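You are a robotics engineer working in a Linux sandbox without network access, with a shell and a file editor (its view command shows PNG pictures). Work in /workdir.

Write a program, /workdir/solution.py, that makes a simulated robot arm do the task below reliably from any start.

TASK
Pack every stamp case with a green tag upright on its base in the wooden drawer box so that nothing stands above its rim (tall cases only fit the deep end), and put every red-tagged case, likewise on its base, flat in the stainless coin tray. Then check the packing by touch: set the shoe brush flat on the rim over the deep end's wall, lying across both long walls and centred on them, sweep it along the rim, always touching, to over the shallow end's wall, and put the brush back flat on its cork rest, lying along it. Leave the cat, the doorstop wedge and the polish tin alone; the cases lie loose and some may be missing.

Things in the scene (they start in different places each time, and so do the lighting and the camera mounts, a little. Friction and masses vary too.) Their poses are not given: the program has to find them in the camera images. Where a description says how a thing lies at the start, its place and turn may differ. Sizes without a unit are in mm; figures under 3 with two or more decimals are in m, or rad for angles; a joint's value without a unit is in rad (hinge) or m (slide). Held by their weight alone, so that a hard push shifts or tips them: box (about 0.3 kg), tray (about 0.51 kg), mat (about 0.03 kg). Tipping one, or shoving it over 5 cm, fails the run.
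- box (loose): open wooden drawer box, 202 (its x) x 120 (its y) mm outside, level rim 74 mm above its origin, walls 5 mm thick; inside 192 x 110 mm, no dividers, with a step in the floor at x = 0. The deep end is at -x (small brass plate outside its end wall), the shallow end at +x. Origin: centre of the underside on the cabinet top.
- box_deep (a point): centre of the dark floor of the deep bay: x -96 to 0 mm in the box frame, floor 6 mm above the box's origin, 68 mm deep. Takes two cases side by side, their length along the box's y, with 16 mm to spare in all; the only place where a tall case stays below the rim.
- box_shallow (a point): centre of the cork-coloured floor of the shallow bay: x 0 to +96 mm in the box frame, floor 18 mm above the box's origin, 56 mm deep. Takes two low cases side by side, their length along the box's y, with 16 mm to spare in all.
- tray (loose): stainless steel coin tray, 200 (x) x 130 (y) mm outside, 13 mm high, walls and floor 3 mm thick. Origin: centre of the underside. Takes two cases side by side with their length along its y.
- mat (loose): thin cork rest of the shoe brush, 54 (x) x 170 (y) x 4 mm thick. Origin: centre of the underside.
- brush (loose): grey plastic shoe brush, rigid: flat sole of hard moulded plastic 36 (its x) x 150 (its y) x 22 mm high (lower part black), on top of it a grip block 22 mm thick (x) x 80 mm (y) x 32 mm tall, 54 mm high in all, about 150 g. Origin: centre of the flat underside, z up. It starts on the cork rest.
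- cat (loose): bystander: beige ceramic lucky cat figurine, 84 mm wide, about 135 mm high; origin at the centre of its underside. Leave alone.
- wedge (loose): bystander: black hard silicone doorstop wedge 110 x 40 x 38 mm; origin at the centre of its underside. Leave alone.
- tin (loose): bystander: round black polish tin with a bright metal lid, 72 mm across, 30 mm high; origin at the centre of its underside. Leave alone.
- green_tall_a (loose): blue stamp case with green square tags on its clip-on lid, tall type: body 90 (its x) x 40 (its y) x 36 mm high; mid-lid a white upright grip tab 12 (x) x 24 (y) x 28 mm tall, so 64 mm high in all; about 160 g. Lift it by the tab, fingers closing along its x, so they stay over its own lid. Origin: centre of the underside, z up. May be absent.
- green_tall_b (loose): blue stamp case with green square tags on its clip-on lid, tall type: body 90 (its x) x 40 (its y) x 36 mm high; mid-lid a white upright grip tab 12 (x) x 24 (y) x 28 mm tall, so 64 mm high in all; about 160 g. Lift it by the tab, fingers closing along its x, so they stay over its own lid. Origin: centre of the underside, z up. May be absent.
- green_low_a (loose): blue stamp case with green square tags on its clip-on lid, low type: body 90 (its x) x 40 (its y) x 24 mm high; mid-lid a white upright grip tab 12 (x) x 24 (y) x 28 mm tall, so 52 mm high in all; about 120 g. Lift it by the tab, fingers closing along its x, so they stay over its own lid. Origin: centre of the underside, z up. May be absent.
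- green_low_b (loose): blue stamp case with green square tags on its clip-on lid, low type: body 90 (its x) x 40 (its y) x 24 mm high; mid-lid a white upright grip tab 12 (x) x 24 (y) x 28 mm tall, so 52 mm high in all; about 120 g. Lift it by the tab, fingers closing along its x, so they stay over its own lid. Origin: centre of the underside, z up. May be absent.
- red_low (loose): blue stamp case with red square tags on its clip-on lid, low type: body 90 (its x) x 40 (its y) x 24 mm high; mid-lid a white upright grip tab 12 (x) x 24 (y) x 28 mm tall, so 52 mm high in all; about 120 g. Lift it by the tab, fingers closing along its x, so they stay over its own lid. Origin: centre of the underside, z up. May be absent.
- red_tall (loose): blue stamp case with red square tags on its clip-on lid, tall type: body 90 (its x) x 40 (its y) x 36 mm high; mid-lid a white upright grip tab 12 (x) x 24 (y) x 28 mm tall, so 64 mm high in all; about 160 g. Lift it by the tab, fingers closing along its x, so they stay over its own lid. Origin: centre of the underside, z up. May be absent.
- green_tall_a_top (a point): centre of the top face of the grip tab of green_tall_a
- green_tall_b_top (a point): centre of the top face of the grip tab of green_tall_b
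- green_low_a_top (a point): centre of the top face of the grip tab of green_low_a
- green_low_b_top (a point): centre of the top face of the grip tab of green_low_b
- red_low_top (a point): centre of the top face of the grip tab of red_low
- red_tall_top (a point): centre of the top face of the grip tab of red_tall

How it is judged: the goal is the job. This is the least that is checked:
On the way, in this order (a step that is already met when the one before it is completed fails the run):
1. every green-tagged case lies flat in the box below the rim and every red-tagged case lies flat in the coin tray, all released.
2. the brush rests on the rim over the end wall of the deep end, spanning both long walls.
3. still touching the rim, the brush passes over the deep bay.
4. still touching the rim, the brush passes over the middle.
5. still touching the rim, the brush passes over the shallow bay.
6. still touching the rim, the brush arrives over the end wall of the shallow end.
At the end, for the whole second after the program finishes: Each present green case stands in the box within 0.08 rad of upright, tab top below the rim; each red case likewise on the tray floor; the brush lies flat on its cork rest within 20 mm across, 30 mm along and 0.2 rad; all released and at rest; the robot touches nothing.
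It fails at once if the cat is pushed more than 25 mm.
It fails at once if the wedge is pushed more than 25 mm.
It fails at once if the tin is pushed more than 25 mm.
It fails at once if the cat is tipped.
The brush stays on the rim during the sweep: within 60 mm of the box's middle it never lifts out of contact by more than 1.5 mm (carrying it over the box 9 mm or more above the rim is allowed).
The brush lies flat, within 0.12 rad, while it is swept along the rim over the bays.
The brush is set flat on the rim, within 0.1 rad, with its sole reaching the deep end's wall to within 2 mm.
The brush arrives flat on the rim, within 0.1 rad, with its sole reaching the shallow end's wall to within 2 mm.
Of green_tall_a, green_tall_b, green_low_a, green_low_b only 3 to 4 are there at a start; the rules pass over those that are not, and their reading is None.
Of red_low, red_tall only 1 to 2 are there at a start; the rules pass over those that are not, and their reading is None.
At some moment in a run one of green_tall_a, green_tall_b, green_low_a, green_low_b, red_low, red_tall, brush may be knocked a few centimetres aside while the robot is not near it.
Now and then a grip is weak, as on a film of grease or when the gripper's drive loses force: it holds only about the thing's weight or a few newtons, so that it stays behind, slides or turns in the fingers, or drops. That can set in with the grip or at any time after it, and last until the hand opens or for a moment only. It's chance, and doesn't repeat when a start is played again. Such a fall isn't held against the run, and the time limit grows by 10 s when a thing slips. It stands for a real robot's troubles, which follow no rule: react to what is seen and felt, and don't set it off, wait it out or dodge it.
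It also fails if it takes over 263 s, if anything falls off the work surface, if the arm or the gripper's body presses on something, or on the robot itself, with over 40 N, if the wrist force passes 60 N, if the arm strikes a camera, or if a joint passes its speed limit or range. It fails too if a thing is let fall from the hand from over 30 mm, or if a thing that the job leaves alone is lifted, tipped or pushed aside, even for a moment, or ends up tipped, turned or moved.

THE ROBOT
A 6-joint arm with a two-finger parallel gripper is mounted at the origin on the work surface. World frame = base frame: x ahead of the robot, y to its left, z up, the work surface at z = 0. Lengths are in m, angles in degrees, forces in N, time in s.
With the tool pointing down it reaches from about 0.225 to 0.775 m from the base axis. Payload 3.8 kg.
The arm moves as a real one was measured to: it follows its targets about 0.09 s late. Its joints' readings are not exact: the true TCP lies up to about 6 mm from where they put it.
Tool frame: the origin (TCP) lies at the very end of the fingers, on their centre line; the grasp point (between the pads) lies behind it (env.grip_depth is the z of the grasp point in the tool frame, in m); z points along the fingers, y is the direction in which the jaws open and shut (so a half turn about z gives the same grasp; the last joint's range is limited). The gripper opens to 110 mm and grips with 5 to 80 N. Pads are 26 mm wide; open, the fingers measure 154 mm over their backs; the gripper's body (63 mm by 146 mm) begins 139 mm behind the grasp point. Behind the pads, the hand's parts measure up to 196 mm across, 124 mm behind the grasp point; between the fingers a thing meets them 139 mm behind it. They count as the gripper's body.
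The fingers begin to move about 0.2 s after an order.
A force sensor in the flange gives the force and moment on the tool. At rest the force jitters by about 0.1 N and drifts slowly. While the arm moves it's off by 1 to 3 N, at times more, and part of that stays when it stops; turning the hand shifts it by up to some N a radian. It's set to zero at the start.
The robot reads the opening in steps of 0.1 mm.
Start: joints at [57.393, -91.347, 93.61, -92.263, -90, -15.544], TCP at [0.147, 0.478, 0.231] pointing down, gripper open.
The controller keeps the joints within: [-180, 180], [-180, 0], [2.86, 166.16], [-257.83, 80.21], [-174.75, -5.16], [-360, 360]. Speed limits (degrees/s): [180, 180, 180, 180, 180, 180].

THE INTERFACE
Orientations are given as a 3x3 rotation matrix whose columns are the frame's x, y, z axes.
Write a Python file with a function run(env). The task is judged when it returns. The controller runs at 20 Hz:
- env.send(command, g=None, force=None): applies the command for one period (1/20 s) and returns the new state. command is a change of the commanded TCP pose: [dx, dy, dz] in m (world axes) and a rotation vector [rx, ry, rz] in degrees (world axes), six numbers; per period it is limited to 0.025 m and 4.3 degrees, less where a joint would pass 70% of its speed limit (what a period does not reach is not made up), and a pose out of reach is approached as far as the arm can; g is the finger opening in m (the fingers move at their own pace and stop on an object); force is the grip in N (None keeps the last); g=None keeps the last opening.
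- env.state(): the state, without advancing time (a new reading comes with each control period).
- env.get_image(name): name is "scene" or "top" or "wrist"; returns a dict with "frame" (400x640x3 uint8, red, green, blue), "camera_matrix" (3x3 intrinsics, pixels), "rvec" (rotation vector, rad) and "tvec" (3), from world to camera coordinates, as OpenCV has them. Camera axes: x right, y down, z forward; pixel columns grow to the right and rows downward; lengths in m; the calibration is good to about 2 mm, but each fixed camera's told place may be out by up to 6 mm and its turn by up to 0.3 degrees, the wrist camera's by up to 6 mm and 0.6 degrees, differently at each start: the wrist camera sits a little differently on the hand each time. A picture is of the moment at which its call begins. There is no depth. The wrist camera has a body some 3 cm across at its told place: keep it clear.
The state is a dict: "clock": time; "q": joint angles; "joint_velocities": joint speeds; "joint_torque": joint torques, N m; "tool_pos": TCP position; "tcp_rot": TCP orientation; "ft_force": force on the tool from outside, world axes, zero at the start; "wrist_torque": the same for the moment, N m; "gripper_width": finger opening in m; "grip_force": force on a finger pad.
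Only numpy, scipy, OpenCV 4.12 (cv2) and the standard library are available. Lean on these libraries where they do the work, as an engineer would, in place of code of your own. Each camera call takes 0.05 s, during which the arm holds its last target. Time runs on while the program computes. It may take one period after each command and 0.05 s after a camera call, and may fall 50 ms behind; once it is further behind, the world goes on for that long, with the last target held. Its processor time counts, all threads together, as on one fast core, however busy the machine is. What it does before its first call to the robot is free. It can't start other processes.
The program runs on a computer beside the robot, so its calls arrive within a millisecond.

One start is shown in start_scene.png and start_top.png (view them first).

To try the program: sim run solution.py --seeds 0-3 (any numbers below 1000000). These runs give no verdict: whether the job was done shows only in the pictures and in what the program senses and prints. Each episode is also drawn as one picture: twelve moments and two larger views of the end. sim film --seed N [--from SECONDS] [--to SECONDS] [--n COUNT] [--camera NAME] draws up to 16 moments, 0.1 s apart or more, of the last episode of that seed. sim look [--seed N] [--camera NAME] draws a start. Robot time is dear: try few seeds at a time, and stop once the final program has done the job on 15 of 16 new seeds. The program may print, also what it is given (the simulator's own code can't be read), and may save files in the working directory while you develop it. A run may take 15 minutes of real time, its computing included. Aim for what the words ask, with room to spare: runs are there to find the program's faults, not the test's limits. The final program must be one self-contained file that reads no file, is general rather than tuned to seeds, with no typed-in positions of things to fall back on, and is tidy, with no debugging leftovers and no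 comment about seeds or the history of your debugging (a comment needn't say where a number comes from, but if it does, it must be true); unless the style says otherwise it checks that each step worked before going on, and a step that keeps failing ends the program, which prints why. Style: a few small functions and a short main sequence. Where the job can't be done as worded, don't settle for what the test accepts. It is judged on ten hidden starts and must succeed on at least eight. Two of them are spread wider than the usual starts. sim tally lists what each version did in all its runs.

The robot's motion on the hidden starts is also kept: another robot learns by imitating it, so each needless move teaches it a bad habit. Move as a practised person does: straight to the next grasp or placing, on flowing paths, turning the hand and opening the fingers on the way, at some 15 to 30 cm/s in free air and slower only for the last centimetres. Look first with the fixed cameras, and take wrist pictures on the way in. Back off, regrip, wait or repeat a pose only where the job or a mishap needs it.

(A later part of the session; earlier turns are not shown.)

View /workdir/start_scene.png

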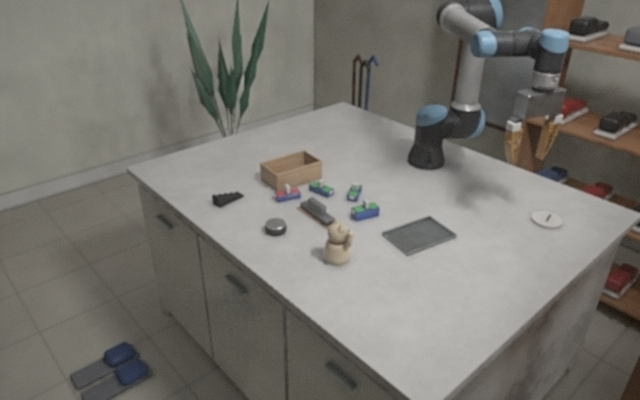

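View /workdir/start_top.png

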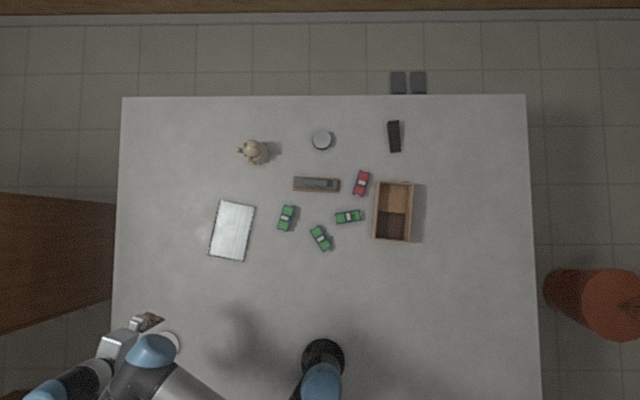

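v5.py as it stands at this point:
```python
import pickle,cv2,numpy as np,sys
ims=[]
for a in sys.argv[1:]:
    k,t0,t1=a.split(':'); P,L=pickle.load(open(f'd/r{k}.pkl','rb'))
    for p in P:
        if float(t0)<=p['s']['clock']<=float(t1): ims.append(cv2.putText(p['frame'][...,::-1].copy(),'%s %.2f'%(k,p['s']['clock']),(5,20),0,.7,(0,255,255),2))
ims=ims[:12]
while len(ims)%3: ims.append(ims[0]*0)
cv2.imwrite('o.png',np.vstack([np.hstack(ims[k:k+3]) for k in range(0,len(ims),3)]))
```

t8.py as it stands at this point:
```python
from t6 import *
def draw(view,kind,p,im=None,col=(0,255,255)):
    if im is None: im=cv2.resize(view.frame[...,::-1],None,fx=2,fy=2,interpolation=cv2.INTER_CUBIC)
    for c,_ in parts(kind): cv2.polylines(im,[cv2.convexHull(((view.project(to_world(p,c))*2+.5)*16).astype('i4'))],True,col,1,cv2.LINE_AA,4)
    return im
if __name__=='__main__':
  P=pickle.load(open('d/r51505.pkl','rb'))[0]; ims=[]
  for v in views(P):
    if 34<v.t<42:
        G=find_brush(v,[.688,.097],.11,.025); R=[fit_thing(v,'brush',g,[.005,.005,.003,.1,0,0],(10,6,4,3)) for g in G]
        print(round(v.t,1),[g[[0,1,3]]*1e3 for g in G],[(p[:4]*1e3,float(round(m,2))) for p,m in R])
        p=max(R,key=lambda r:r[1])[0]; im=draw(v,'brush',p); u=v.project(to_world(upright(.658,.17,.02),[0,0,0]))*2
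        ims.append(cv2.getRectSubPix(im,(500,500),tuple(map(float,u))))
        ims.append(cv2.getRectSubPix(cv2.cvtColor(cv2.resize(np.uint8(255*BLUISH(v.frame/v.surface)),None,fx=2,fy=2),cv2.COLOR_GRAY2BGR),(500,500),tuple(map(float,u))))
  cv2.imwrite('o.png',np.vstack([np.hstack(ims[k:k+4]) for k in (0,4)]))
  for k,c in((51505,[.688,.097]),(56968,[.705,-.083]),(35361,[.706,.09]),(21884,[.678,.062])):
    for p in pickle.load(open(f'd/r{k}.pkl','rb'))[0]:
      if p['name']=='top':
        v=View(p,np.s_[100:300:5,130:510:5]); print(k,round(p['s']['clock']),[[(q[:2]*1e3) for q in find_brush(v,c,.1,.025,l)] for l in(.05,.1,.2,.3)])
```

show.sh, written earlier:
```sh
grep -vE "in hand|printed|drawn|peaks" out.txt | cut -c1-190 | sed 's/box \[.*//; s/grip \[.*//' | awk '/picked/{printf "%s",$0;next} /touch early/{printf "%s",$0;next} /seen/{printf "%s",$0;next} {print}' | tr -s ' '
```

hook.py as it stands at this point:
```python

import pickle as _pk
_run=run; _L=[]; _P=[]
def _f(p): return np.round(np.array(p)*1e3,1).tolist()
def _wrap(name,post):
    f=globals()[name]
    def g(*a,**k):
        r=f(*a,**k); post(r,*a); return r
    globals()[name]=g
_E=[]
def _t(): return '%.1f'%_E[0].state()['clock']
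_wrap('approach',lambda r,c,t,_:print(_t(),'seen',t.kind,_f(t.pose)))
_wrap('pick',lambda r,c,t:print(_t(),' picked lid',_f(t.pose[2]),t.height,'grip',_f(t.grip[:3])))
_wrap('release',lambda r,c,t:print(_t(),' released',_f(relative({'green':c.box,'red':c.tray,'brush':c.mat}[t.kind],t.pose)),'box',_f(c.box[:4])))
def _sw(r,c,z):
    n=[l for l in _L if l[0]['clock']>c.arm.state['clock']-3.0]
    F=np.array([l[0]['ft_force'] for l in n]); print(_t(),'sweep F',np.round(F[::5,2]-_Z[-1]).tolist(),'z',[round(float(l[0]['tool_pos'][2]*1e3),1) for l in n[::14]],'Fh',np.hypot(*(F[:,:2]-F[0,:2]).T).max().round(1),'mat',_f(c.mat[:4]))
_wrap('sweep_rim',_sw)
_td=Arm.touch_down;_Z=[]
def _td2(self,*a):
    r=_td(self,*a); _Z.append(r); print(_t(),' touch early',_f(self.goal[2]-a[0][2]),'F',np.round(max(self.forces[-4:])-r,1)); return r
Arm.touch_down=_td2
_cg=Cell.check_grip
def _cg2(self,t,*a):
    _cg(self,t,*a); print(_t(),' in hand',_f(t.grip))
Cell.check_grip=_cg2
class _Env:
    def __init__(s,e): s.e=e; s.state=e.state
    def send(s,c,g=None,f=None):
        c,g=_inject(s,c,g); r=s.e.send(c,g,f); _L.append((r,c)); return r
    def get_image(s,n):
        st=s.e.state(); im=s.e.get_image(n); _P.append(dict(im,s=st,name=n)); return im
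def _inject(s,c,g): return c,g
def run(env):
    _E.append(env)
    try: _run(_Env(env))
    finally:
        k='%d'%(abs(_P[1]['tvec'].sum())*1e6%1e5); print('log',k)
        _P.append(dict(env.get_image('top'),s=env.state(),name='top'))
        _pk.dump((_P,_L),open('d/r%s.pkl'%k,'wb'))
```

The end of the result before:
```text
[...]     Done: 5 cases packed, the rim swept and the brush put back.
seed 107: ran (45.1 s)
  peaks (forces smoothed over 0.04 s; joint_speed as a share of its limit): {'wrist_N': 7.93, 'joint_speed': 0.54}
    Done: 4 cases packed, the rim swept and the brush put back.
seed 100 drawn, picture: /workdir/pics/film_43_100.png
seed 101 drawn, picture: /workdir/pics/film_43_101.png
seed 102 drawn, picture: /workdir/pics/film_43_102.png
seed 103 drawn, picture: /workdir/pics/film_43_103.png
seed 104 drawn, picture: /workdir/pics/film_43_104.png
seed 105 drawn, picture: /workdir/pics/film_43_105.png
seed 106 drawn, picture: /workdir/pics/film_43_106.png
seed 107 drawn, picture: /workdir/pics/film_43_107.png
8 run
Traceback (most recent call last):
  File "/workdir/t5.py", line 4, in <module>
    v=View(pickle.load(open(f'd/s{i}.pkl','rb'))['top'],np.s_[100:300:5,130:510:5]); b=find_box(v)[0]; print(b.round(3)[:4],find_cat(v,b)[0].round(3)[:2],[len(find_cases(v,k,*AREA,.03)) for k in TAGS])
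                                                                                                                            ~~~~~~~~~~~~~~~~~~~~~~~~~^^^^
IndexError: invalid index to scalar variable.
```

```bash
cd /workdir; sed -i "s/        k='%d'%(abs/        k='%d'%(abs/; s/_P.append(dict(env.get_image('top'),s=env.state(),name='top'))/pass/" hook.py; cp pics/film_43_105.png f105.png; sim film --seed 105 --from 27 --to 29.7 --n 8 --camera wrist; cat solution.py hook.py > dev.py; sim run dev.py --seeds 101,104,105 > out.txt; sh show.sh
```

View /workdir/f105.png

```text
picture: /workdir/pics/part_0_105.png
seed 101: ran (74.8 s)
 2.5 seen green [476.8, 74.9, 23.3, 647.9, 0.0, 0.0] 3.8 picked lid 23.8 0.024 7.6 touch early 0.3 F 6.1 8.0 released [70.2, -0.1, 40.1, 1571.5, 1.9, -1.5] 
 8.8 seen green [656.6, -157.4, 36.0, -1194.1, 0.0, 0.0] 9.9 picked lid 36.7 0.036 14.1 touch early -0.7 F 4.1 14.5 released [-70.3, 0.0, 40.4, -1572.1, -9.3, 7.2] 
 17.3 seen green [562.0, -73.8, 23.8, -589.0, 0.0, 0.0] 18.6 picked lid 24.3 0.024 22.2 touch early -0.2 F 6.2 22.6 released [23.8, -0.2, 40.6, -1570.9, 3.4, -10.0] 
 24.4 seen red [591.3, 115.8, 24.9, -963.8, 0.0, 0.0] 25.6 picked lid 25.1 0.024 28.2 touch early 0.4 F 7.7 28.6 released [-36.3, 0.0, 28.0, -1569.5, 2.4, -10.8] 
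 31.2 seen brush [704.7, 17.9, 26.9, -6.1, 0.0, 0.0] 32.4 picked lid 26.9 0.022 36.0 touch early -1.2 F 6.2 39.0 sweep F [9.0, 4.0, 5.0, 5.0, 6.0, 7.0, 8.0, 8.0, 7.0, 7.0, 8.0, 8.0] z [99.0, 99.1, 99.3, 99.7, 100.0] Fh 3.0 mat [707.0, 12.1, -0.1, 3.7]
 41.8 touch early -1.1 F 4.3 The green case has moved by 49 mm.
 42.2 released [0.8, 0.6, 27.8, 2.3, 22.6, -28.2] 
 45.1 seen green [431.8, -229.4, 29.2, -1524.1, 0.0, 0.0] 46.3 picked lid 29.2 0.024 49.2 touch early -1.0 F 10.3 49.6 released [23.8, -0.3, 40.5, -1571.3, 4.0, -7.7] 
 51.6 seen brush [707.4, 9.9, 22.9, 3.6, 0.0, 0.0] At 54.0 s, brush: the fingers closed to 33 mm.
 55.5 seen brush [707.5, 9.4, 21.0, 4.1, 0.0, 0.0] At 58.0 s, brush: the fingers closed to 33 mm.
 59.5 seen brush [707.6, 9.8, 23.6, 3.9, 0.0, 0.0] At 61.9 s, brush: the fingers closed to 32 mm.
 63.4 seen brush [707.6, 9.5, 22.3, 3.7, 0.0, 0.0] At 65.8 s, brush: the fingers closed to 33 mm.
 67.2 seen brush [707.6, 9.7, 24.3, 3.9, 0.0, 0.0] At 69.6 s, brush: the fingers closed to 32 mm.
 71.1 seen brush [707.7, 9.5, 21.8, 3.4, 0.0, 0.0] At 73.5 s, brush: the fingers closed to 33 mm.
 Stopped: the brush went wrong 6 times.
 log 18624
seed 104: ran (55.95 s)
 2.9 seen green [619.7, 106.3, 36.0, 1097.4, 0.0, 0.0] 4.0 picked lid 36.6 0.036 8.2 touch early 0.0 F 9.4 8.6 released [-70.3, 0.2, 40.3, 1571.0, 3.1, -1.6] 
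 10.7 seen green [662.4, 42.7, 24.3, 871.8, 0.0, 0.0] 11.9 picked lid 24.9 0.024 15.9 touch early 0.4 F 4.6 16.4 released [69.9, -0.0, 40.7, 1571.9, -6.0, 10.0] 
 18.4 seen green [547.5, -3.2, 24.6, -1144.7, 0.0, 0.0] 19.6 picked lid 24.6 0.024 23.9 touch early 0.8 F 6.2 24.2 released [24.1, -0.0, 41.1, -1569.4, 11.0, 10.1] 
 26.8 seen red [580.3, -120.5, 37.0, -260.3, 0.0, 0.0] 27.9 picked lid 36.9 0.036 31.2 touch early -0.1 F 4.5 The green case has moved by 52 mm.
 31.6 released [-35.7, 0.1, 40.0, -1572.4, -5.1, 8.3] 
 34.4 seen red [425.0, -117.0, 24.1, -589.3, 0.0, 0.0] 35.6 picked lid 24.1 0.024 38.6 touch early 0.5 F 8.4 39.0 released [35.8, -0.0, 28.6, -1571.7, -2.4, -18.0] 
 40.9 seen brush [703.9, -155.2, 25.4, 57.9, 0.0, 0.0] 42.0 picked lid 25.4 0.022 The green case has moved by 7 mm.
 The green case has moved by 6 mm.
 The green case has moved by 5 mm.
 46.6 touch early -2.1 F 7.4 49.7 sweep F [6.0, 4.0, 5.0, 6.0, 4.0, 6.0, 7.0, 7.0, 8.0, 7.0, 8.0, 7.0] z [98.8, 98.9, 99.0, 99.3, 99.6] Fh 2.9 mat [701.7, -150.4, 0.0, 70.1]
 53.8 touch early -1.3 F 5.1 54.2 released [-0.1, -0.2, 29.0, -1.6, -5.3, -18.3] 
 Done: 5 cases packed, the rim swept and the brush put back.
 log 16327
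seed 105: stopped at 29.71 s: the force at the wrist passed 60 N (29.71 s)
 2.1 seen green [470.9, 174.8, 23.6, 740.9, 0.0, 0.0] 3.4 picked lid 23.9 0.024 6.8 touch early 0.8 F 6.6 7.2 released [70.1, 0.0, 41.8, 1573.7, -1.1, 5.4] 
 9.1 seen green [479.4, 72.9, 24.1, 359.4, 0.0, 0.0] 10.3 picked lid 24.2 0.024 14.2 touch early 0.9 F 8.6 14.7 released [23.8, 0.1, 41.3, 1569.0, 1.0, -4.9] 
 16.7 seen green [452.5, -19.3, 36.5, 469.2, 0.0, 0.0] 17.8 picked lid 36.4 0.036 22.4 touch early 0.8 F 8.0 22.8 released [-70.5, -0.0, 41.8, 1572.4, -5.0, -5.3] 
 25.0 seen green [628.7, 4.0, 36.5, -1153.8, 0.0, 0.0] 26.1 picked lid 37.1 0.036 29.6 touch early 50.7 F 54.4 At 29.6 s, green case: it touched down +51 mm from the expected height.
 log 33137
3 run
```

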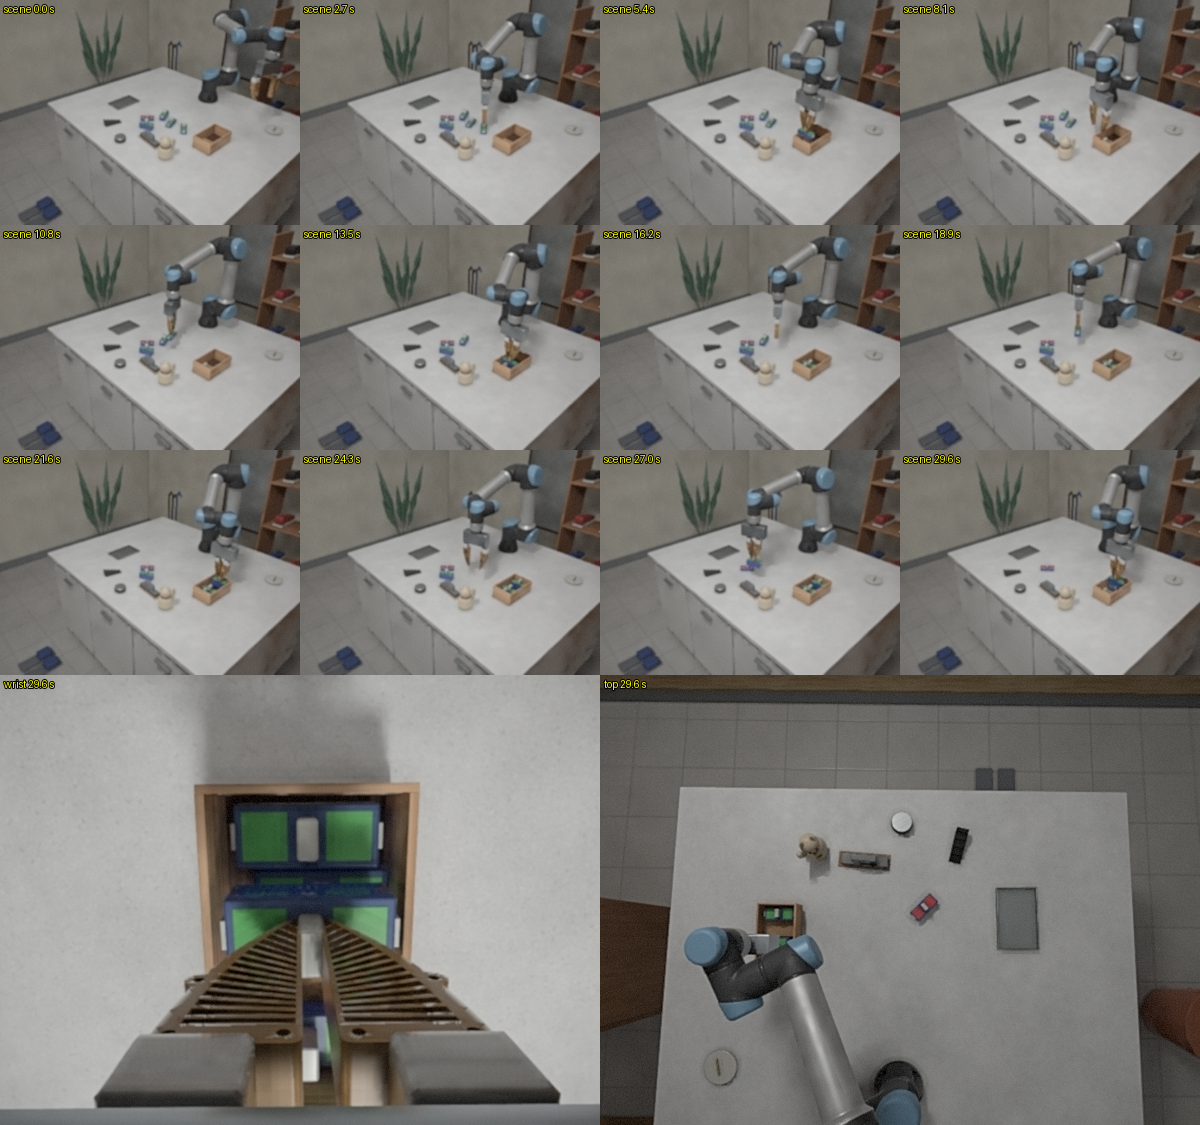

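```bash
cd /workdir; python3 v5.py 33137:27:29.7 18624:41.8:55.6; cp o.png o2.png; python3 v5.py 16327:31:31.4 16327:40:46; python3 - <<'E'
import pickle,numpy as np
P,L=pickle.load(open(f'd/r33137.pkl','rb'))
for l in L[-8:]: print(round(l[0]['clock'],2),(l[0]['tool_pos']*1e3).round(1),l[0]['ft_force'].round(1),np.round(l[1][2]*1e3,1))
P,L=pickle.load(open(f'd/r18624.pkl','rb'))
for l in L:
  if 52.2<l[0]['clock']<53.4: print(round(l[0]['clock'],2),(l[0]['tool_pos']*1e3).round(1),l[0]['ft_force'].round(1),l[0]['gripper_width'])
E
```

View /workdir/o2.png

View /workdir/o.png

View /workdir/pics/film_43_104.png

```text
29.3 [430.9 382.8 120.9] [-5.2 -4.8 -1. ] -3.5
29.35 [430.9 382.8 117.5] [-5.3 -5.4 -1. ] -3.6
29.4 [430.9 382.8 114. ] [-5.4 -5.1 -1. ] -3.7
29.45 [430.9 382.8 110.3] [-5.4 -4.8 -0.4] -3.8
29.5 [430.9 382.8 106.6] [-5.6 -4.8 -0.1] -3.9
29.55 [430.9 382.8 102.8] [-5.  -4.2 -0.5] -3.9
29.6 [430.9 382.8  98.9] [-5.2 -4.  -0.4] -3.9
29.65 [431.9 382.8  96.3] [-11.5 -15.3  53.5] -3.9
52.25 [707.4   9.9  54.5] [-2.1 -0.  -0.2] 0.047985
52.3 [707.4   9.9  47.7] [-2.5 -0.6 -0.4] 0.047985
52.35 [707.3  10.   41.7] [-1.3 -0.6  0.3] 0.047985
52.4 [707.3  10.   36.5] [-1.2 -0.7 -0.2] 0.047985
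52.45 [707.3  10.   32.3] [-1.9  0.1 -0. ] 0.047985
52.5 [707.2  10.   29.4] [-1.1 -0.2 -0.8] 0.047985
52.55 [707.2  10.   27.7] [-0.9  0.3 -0.7] 0.047985
52.6 [707.2  10.   27. ] [-1.6 -0.2 -0.3] 0.047985
52.65 [707.3   9.9  26.9] [-1.8 -0.2  0.1] 0.047985
52.7 [707.4   9.9  26.9] [-1.7 -0.2  0.2] 0.03885
52.75 [707.4   9.9  26.9] [-1.2 -0.3 -0.3] 0.032760000000000004
52.8 [707.4   9.9  26.9] [-1.3 -0.1 -0.2] 0.032760000000000004
52.85 [707.4   9.9  26.9] [-1.5 -0.4 -0.4] 0.032760000000000004
52.9 [707.4   9.9  26.9] [-1.1 -0.3 -0.4] 0.032760000000000004
52.95 [707.4   9.9  26.9] [-1.2 -0.3 -0.5] 0.032760000000000004
53.0 [707.4   9.9  26.9] [-1.5 -0.2 -0.2] 0.032760000000000004
53.05 [707.4   9.9  26.9] [-1.3 -0.2 -0.2] 0.032760000000000004
53.1 [707.4   9.9  26.9] [-1.2 -0.2 -0.3] 0.032760000000000004
53.15 [707.4   9.9  26.9] [-1.3 -0.3 -0.2] 0.032760000000000004
53.2 [707.4   9.9  26.9] [-1.3 -0.4 -0.2] 0.032760000000000004
53.25 [707.4   9.9  26.9] [-1.4 -0.1 -0.4] 0.032760000000000004
53.3 [707.4   9.9  26.9] [-1.4 -0.2 -0.7] 0.032760000000000004
53.35 [707.4   9.9  26.9] [-1.3 -0.3 -0.2] 0.032760000000000004
```

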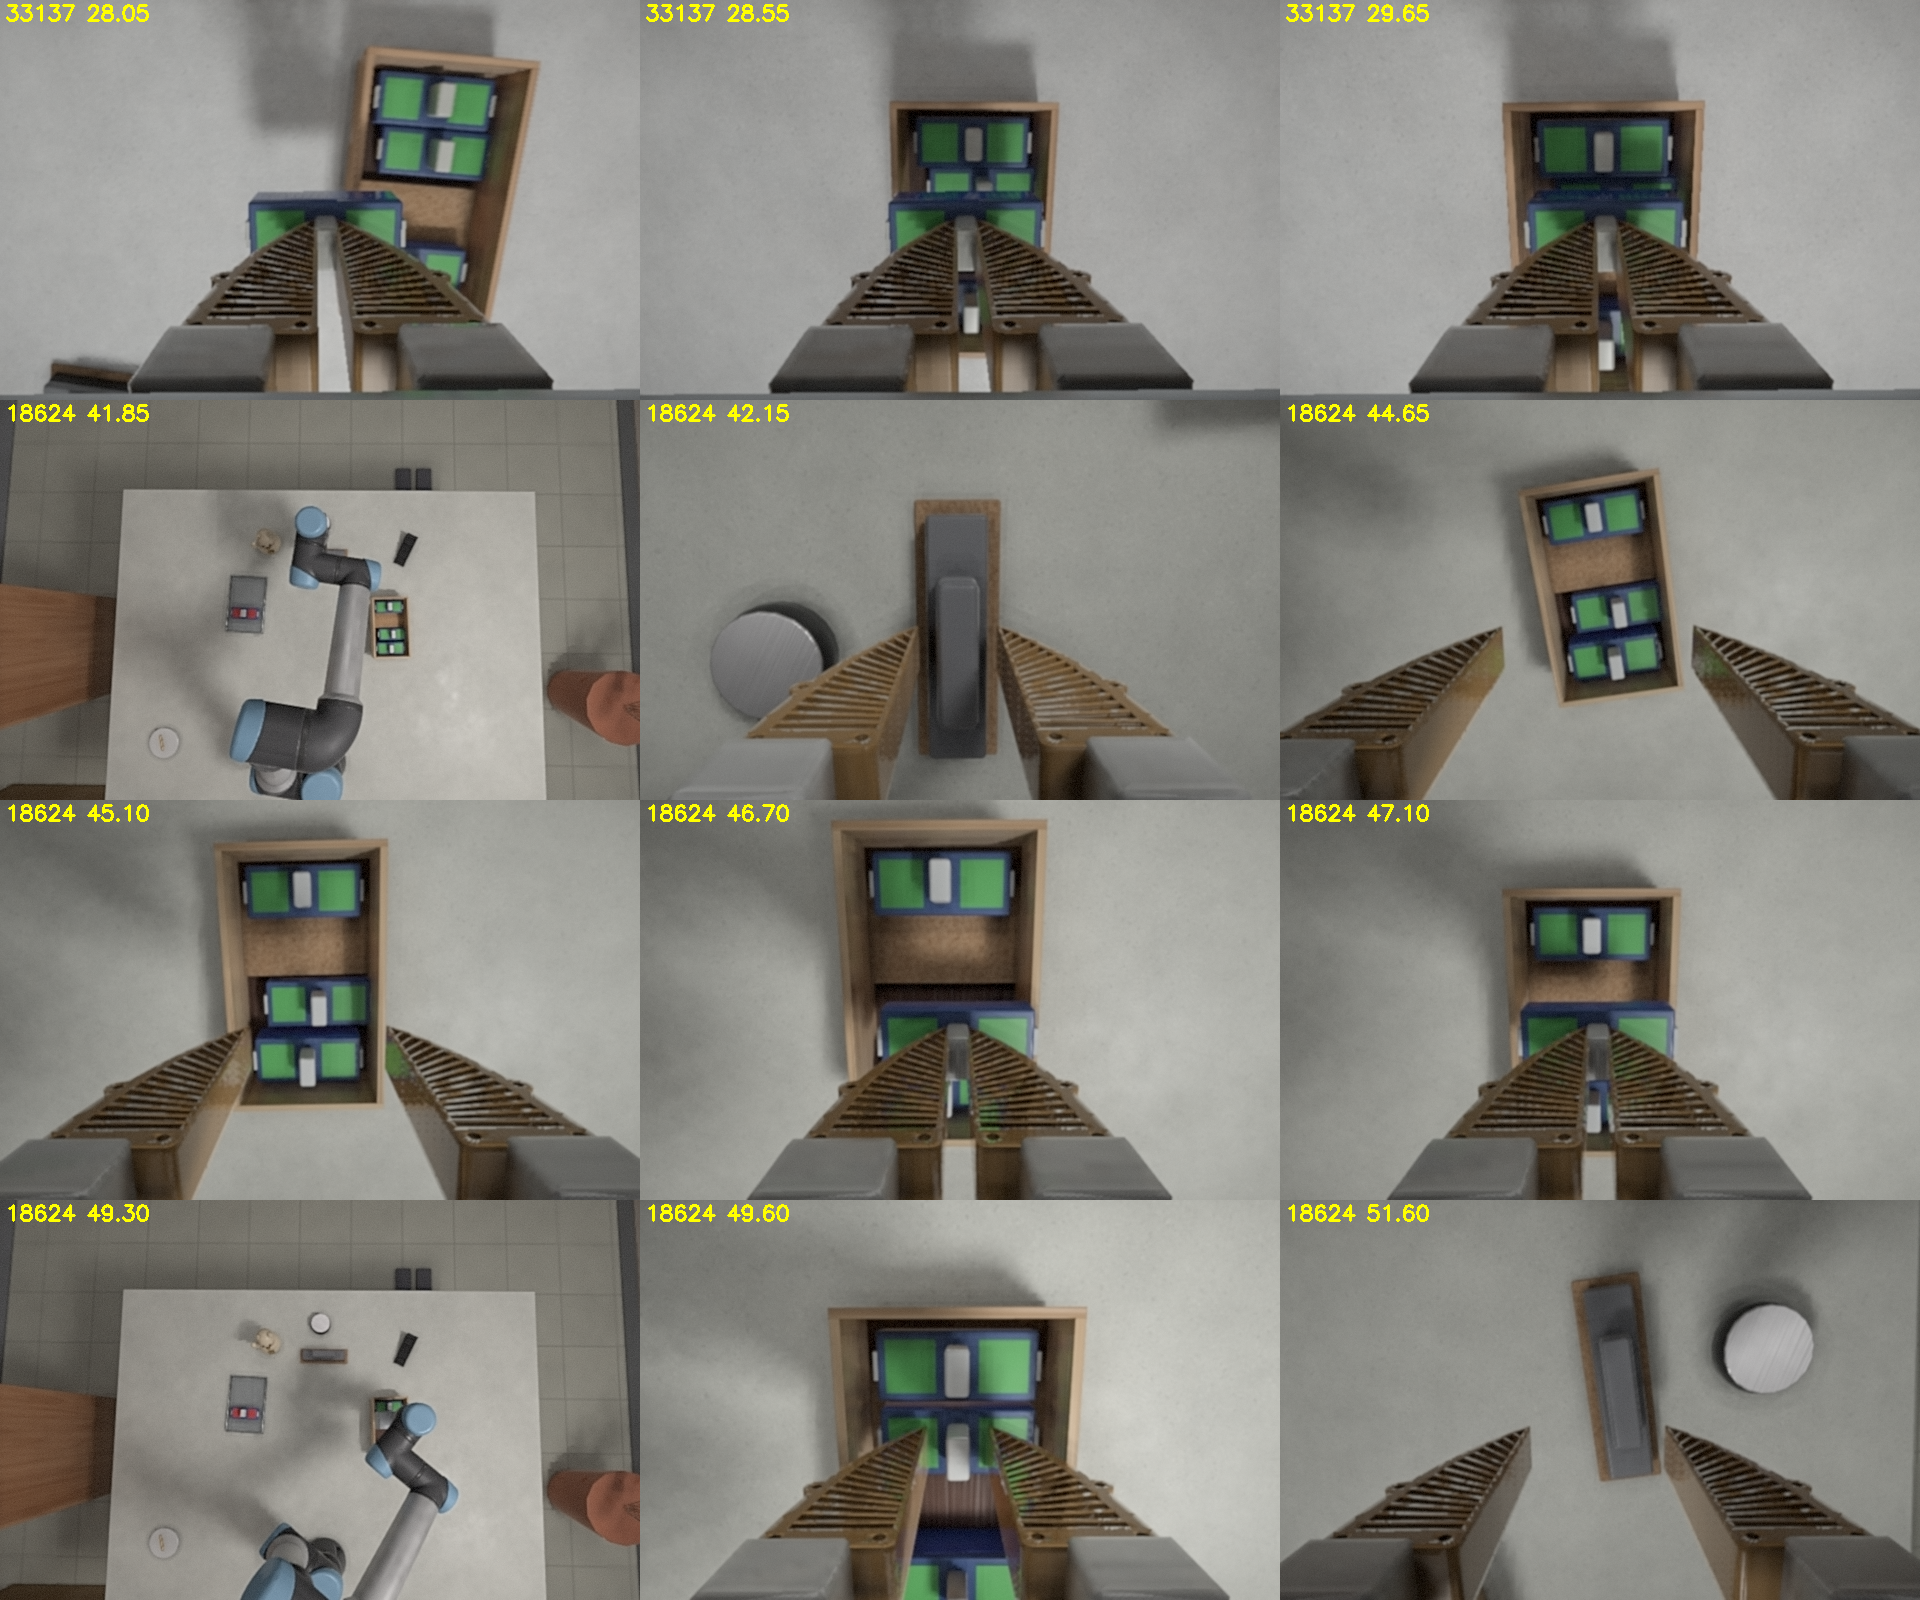

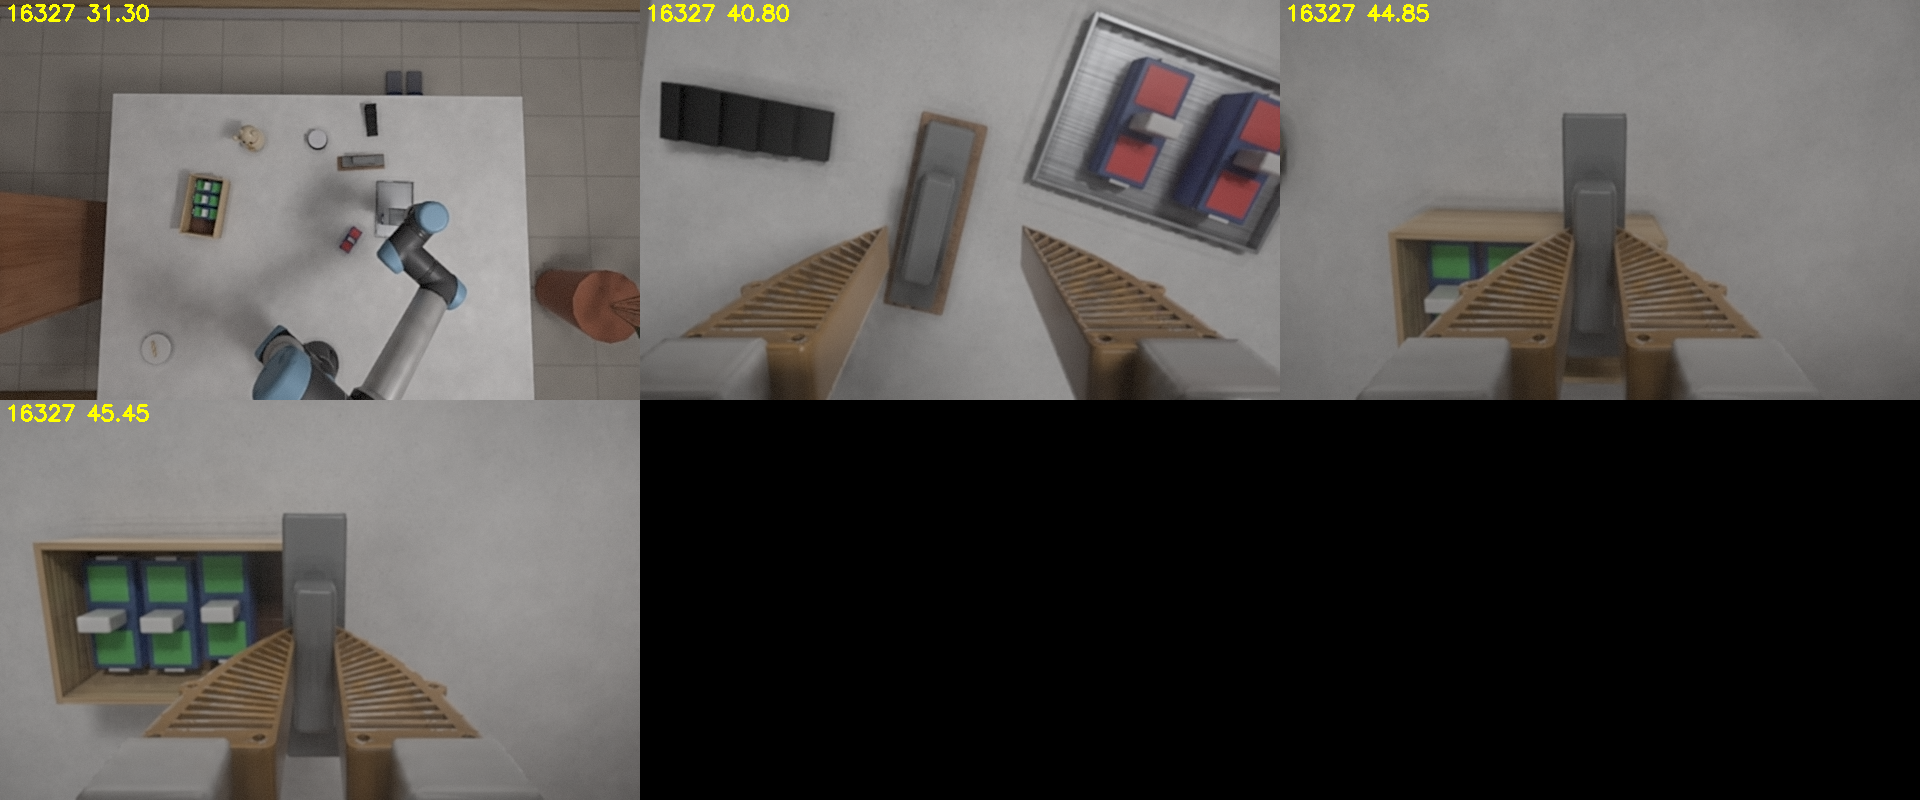

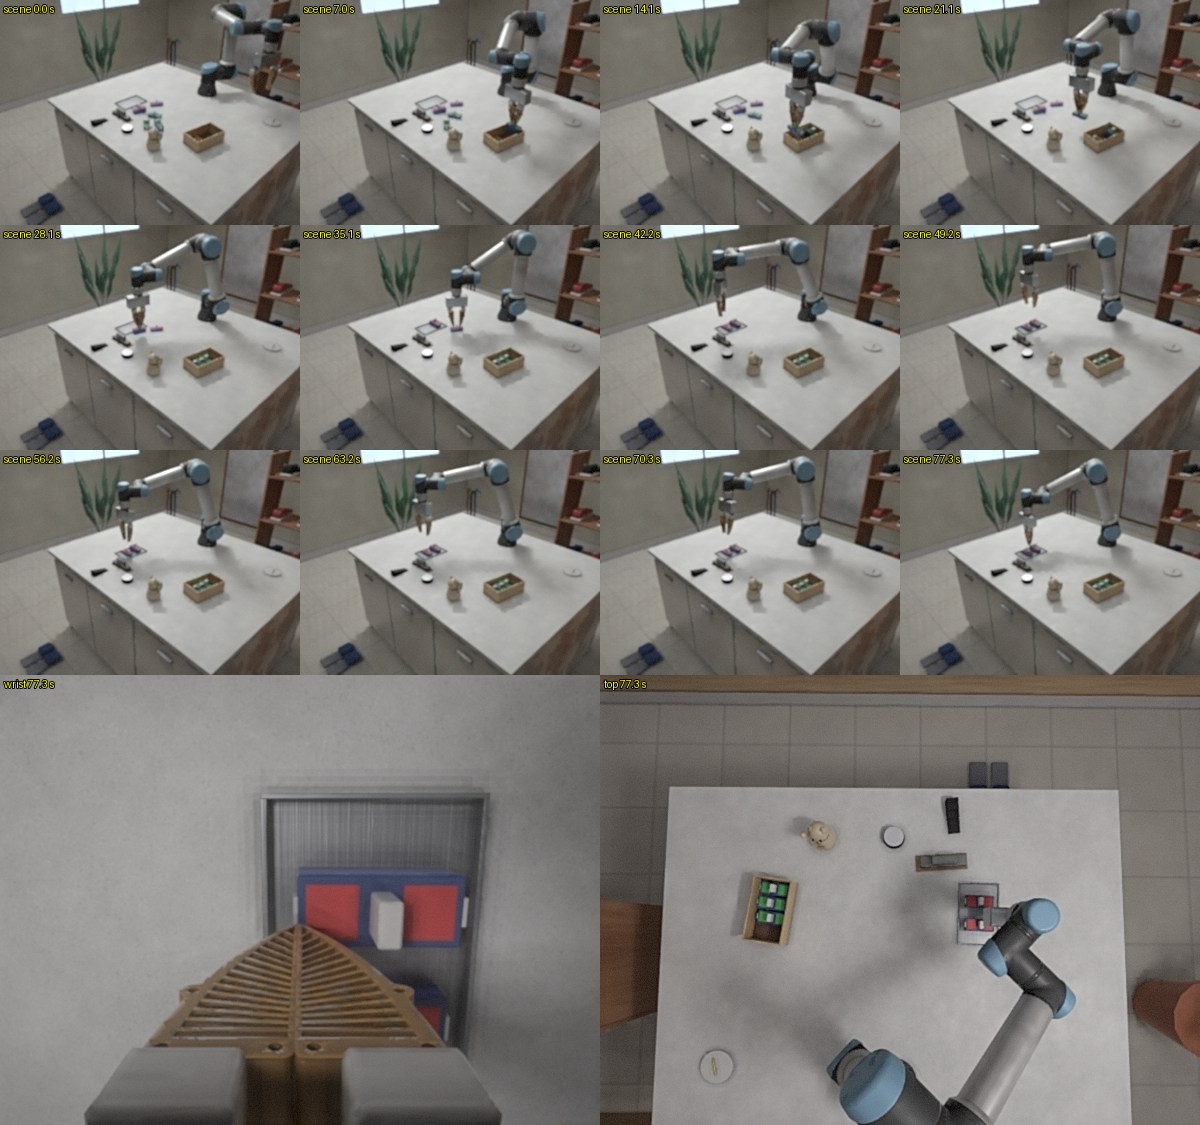

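```bash
cd /workdir; cat > t14.py <<'E'
from t8 import *
import glob
o=Plan.search
def srch(self,*a):
    global SC; r=o(self,*a); SC=[round(float(s),3) for s,_ in r[:3]]; return r
Plan.search=srch
ims=[]
for f in sorted(glob.glob('d/r*.pkl')):
    P,L=pickle.load(open(f,'rb')); mat=find_mat(View(P[1],np.s_[100:300:5,130:510:5]),*AREA)[0]; n=0
    for v in views(P):
        if v.w>.07 and distance(v.hand,mat)<.09 and abs(np.cos(v.hand[3]-mat[3]))<.4 and v.t>28 and n<3:
            n+=1; G=find_brush(v,mat,.09,.026); R=[fit_thing(v,'brush',g,[.005,.005,.002,.1,0,0],(10,6,4,3)) for g in G]
            print(f,round(v.t,1),SC,[((p-mat)[:3]*1e3,float(round(m,2))) for p,m in R])
            if '16327' in f:
                print(v.surface); ims=[draw(v,'brush',R[0][0])[100:750,300:900]]+[cv2.cvtColor(cv2.resize(np.uint8(255*k(v.frame/v.surface)),None,fx=2,fy=2),8)[100:750,300:900] for k in (grey,BLUISH)]
cv2.imwrite('o.png',np.hstack(ims))
E
python3 t14.py
```

View /workdir/o.png

```text
d/r16327.pkl 40.8 [0.058, 0.056, 0.052] [(array([-36.1, -72.5,  25. ]), 0.26), (array([-56.2, -91.1,  26.3]), 0.11), (array([-83.2, -94.3,  26.2]), 0.15)]
[149.7 148.5 147.5]
d/r16712.pkl 61.0 [0.763, 0.236, 0.049] [(array([-3.2,  3.7, 27. ]), 0.81)]
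d/r18624.pkl 31.2 [0.836, 0.278, 0.187] [(array([-0.3,  2.8, 26.7]), 0.86)]
d/r18624.pkl 51.6 [0.806, 0.17, 0.074] [(array([ 2.4, -5.1, 22.2]), 0.99)]
d/r18624.pkl 55.5 [0.792, 0.258, 0.172] [(array([ 2.5, -5.3, 23.8]), 0.96)]
d/r19282.pkl 39.8 [0.714, 0.246, 0.161] [(array([ 2.1,  2. , 26.4]), 0.97)]
d/r21884.pkl 32.8 [0.751, 0.199, 0.174] [(array([-5.3,  5.3, 27.1]), 0.94)]
d/r33401.pkl 44.8 [0.334, 0.109, 0.083] [(array([ 5.8,  5.8, 27.4]), 0.91)]
d/r35361.pkl 44.2 [0.08, 0.066, 0.049] [(array([-3.1,  7.1, 29.1]), 0.99), (array([ -2.4, -11.1,  26.3]), 0.79), (array([ 46.6, -90.2,  27.1]), 0.19)]
d/r50385.pkl 47.2 [0.507, 0.199, 0.175] [(array([ 5.5,  8.9, 24.2]), 0.79)]
d/r56968.pkl 45.6 [0.375, 0.127, 0.103] [(array([ 10.7, -11.3,  25.6]), 0.97)]
d/r68079.pkl 49.9 [0.187, 0.064, 0.055] [(array([-75.2,  57.5,  22.9]), 0.52)]
d/r68079.pkl 50.4 [0.244, 0.057, 0.026] [(array([-76.1,  58.1,  23.7]), 0.66)]
```

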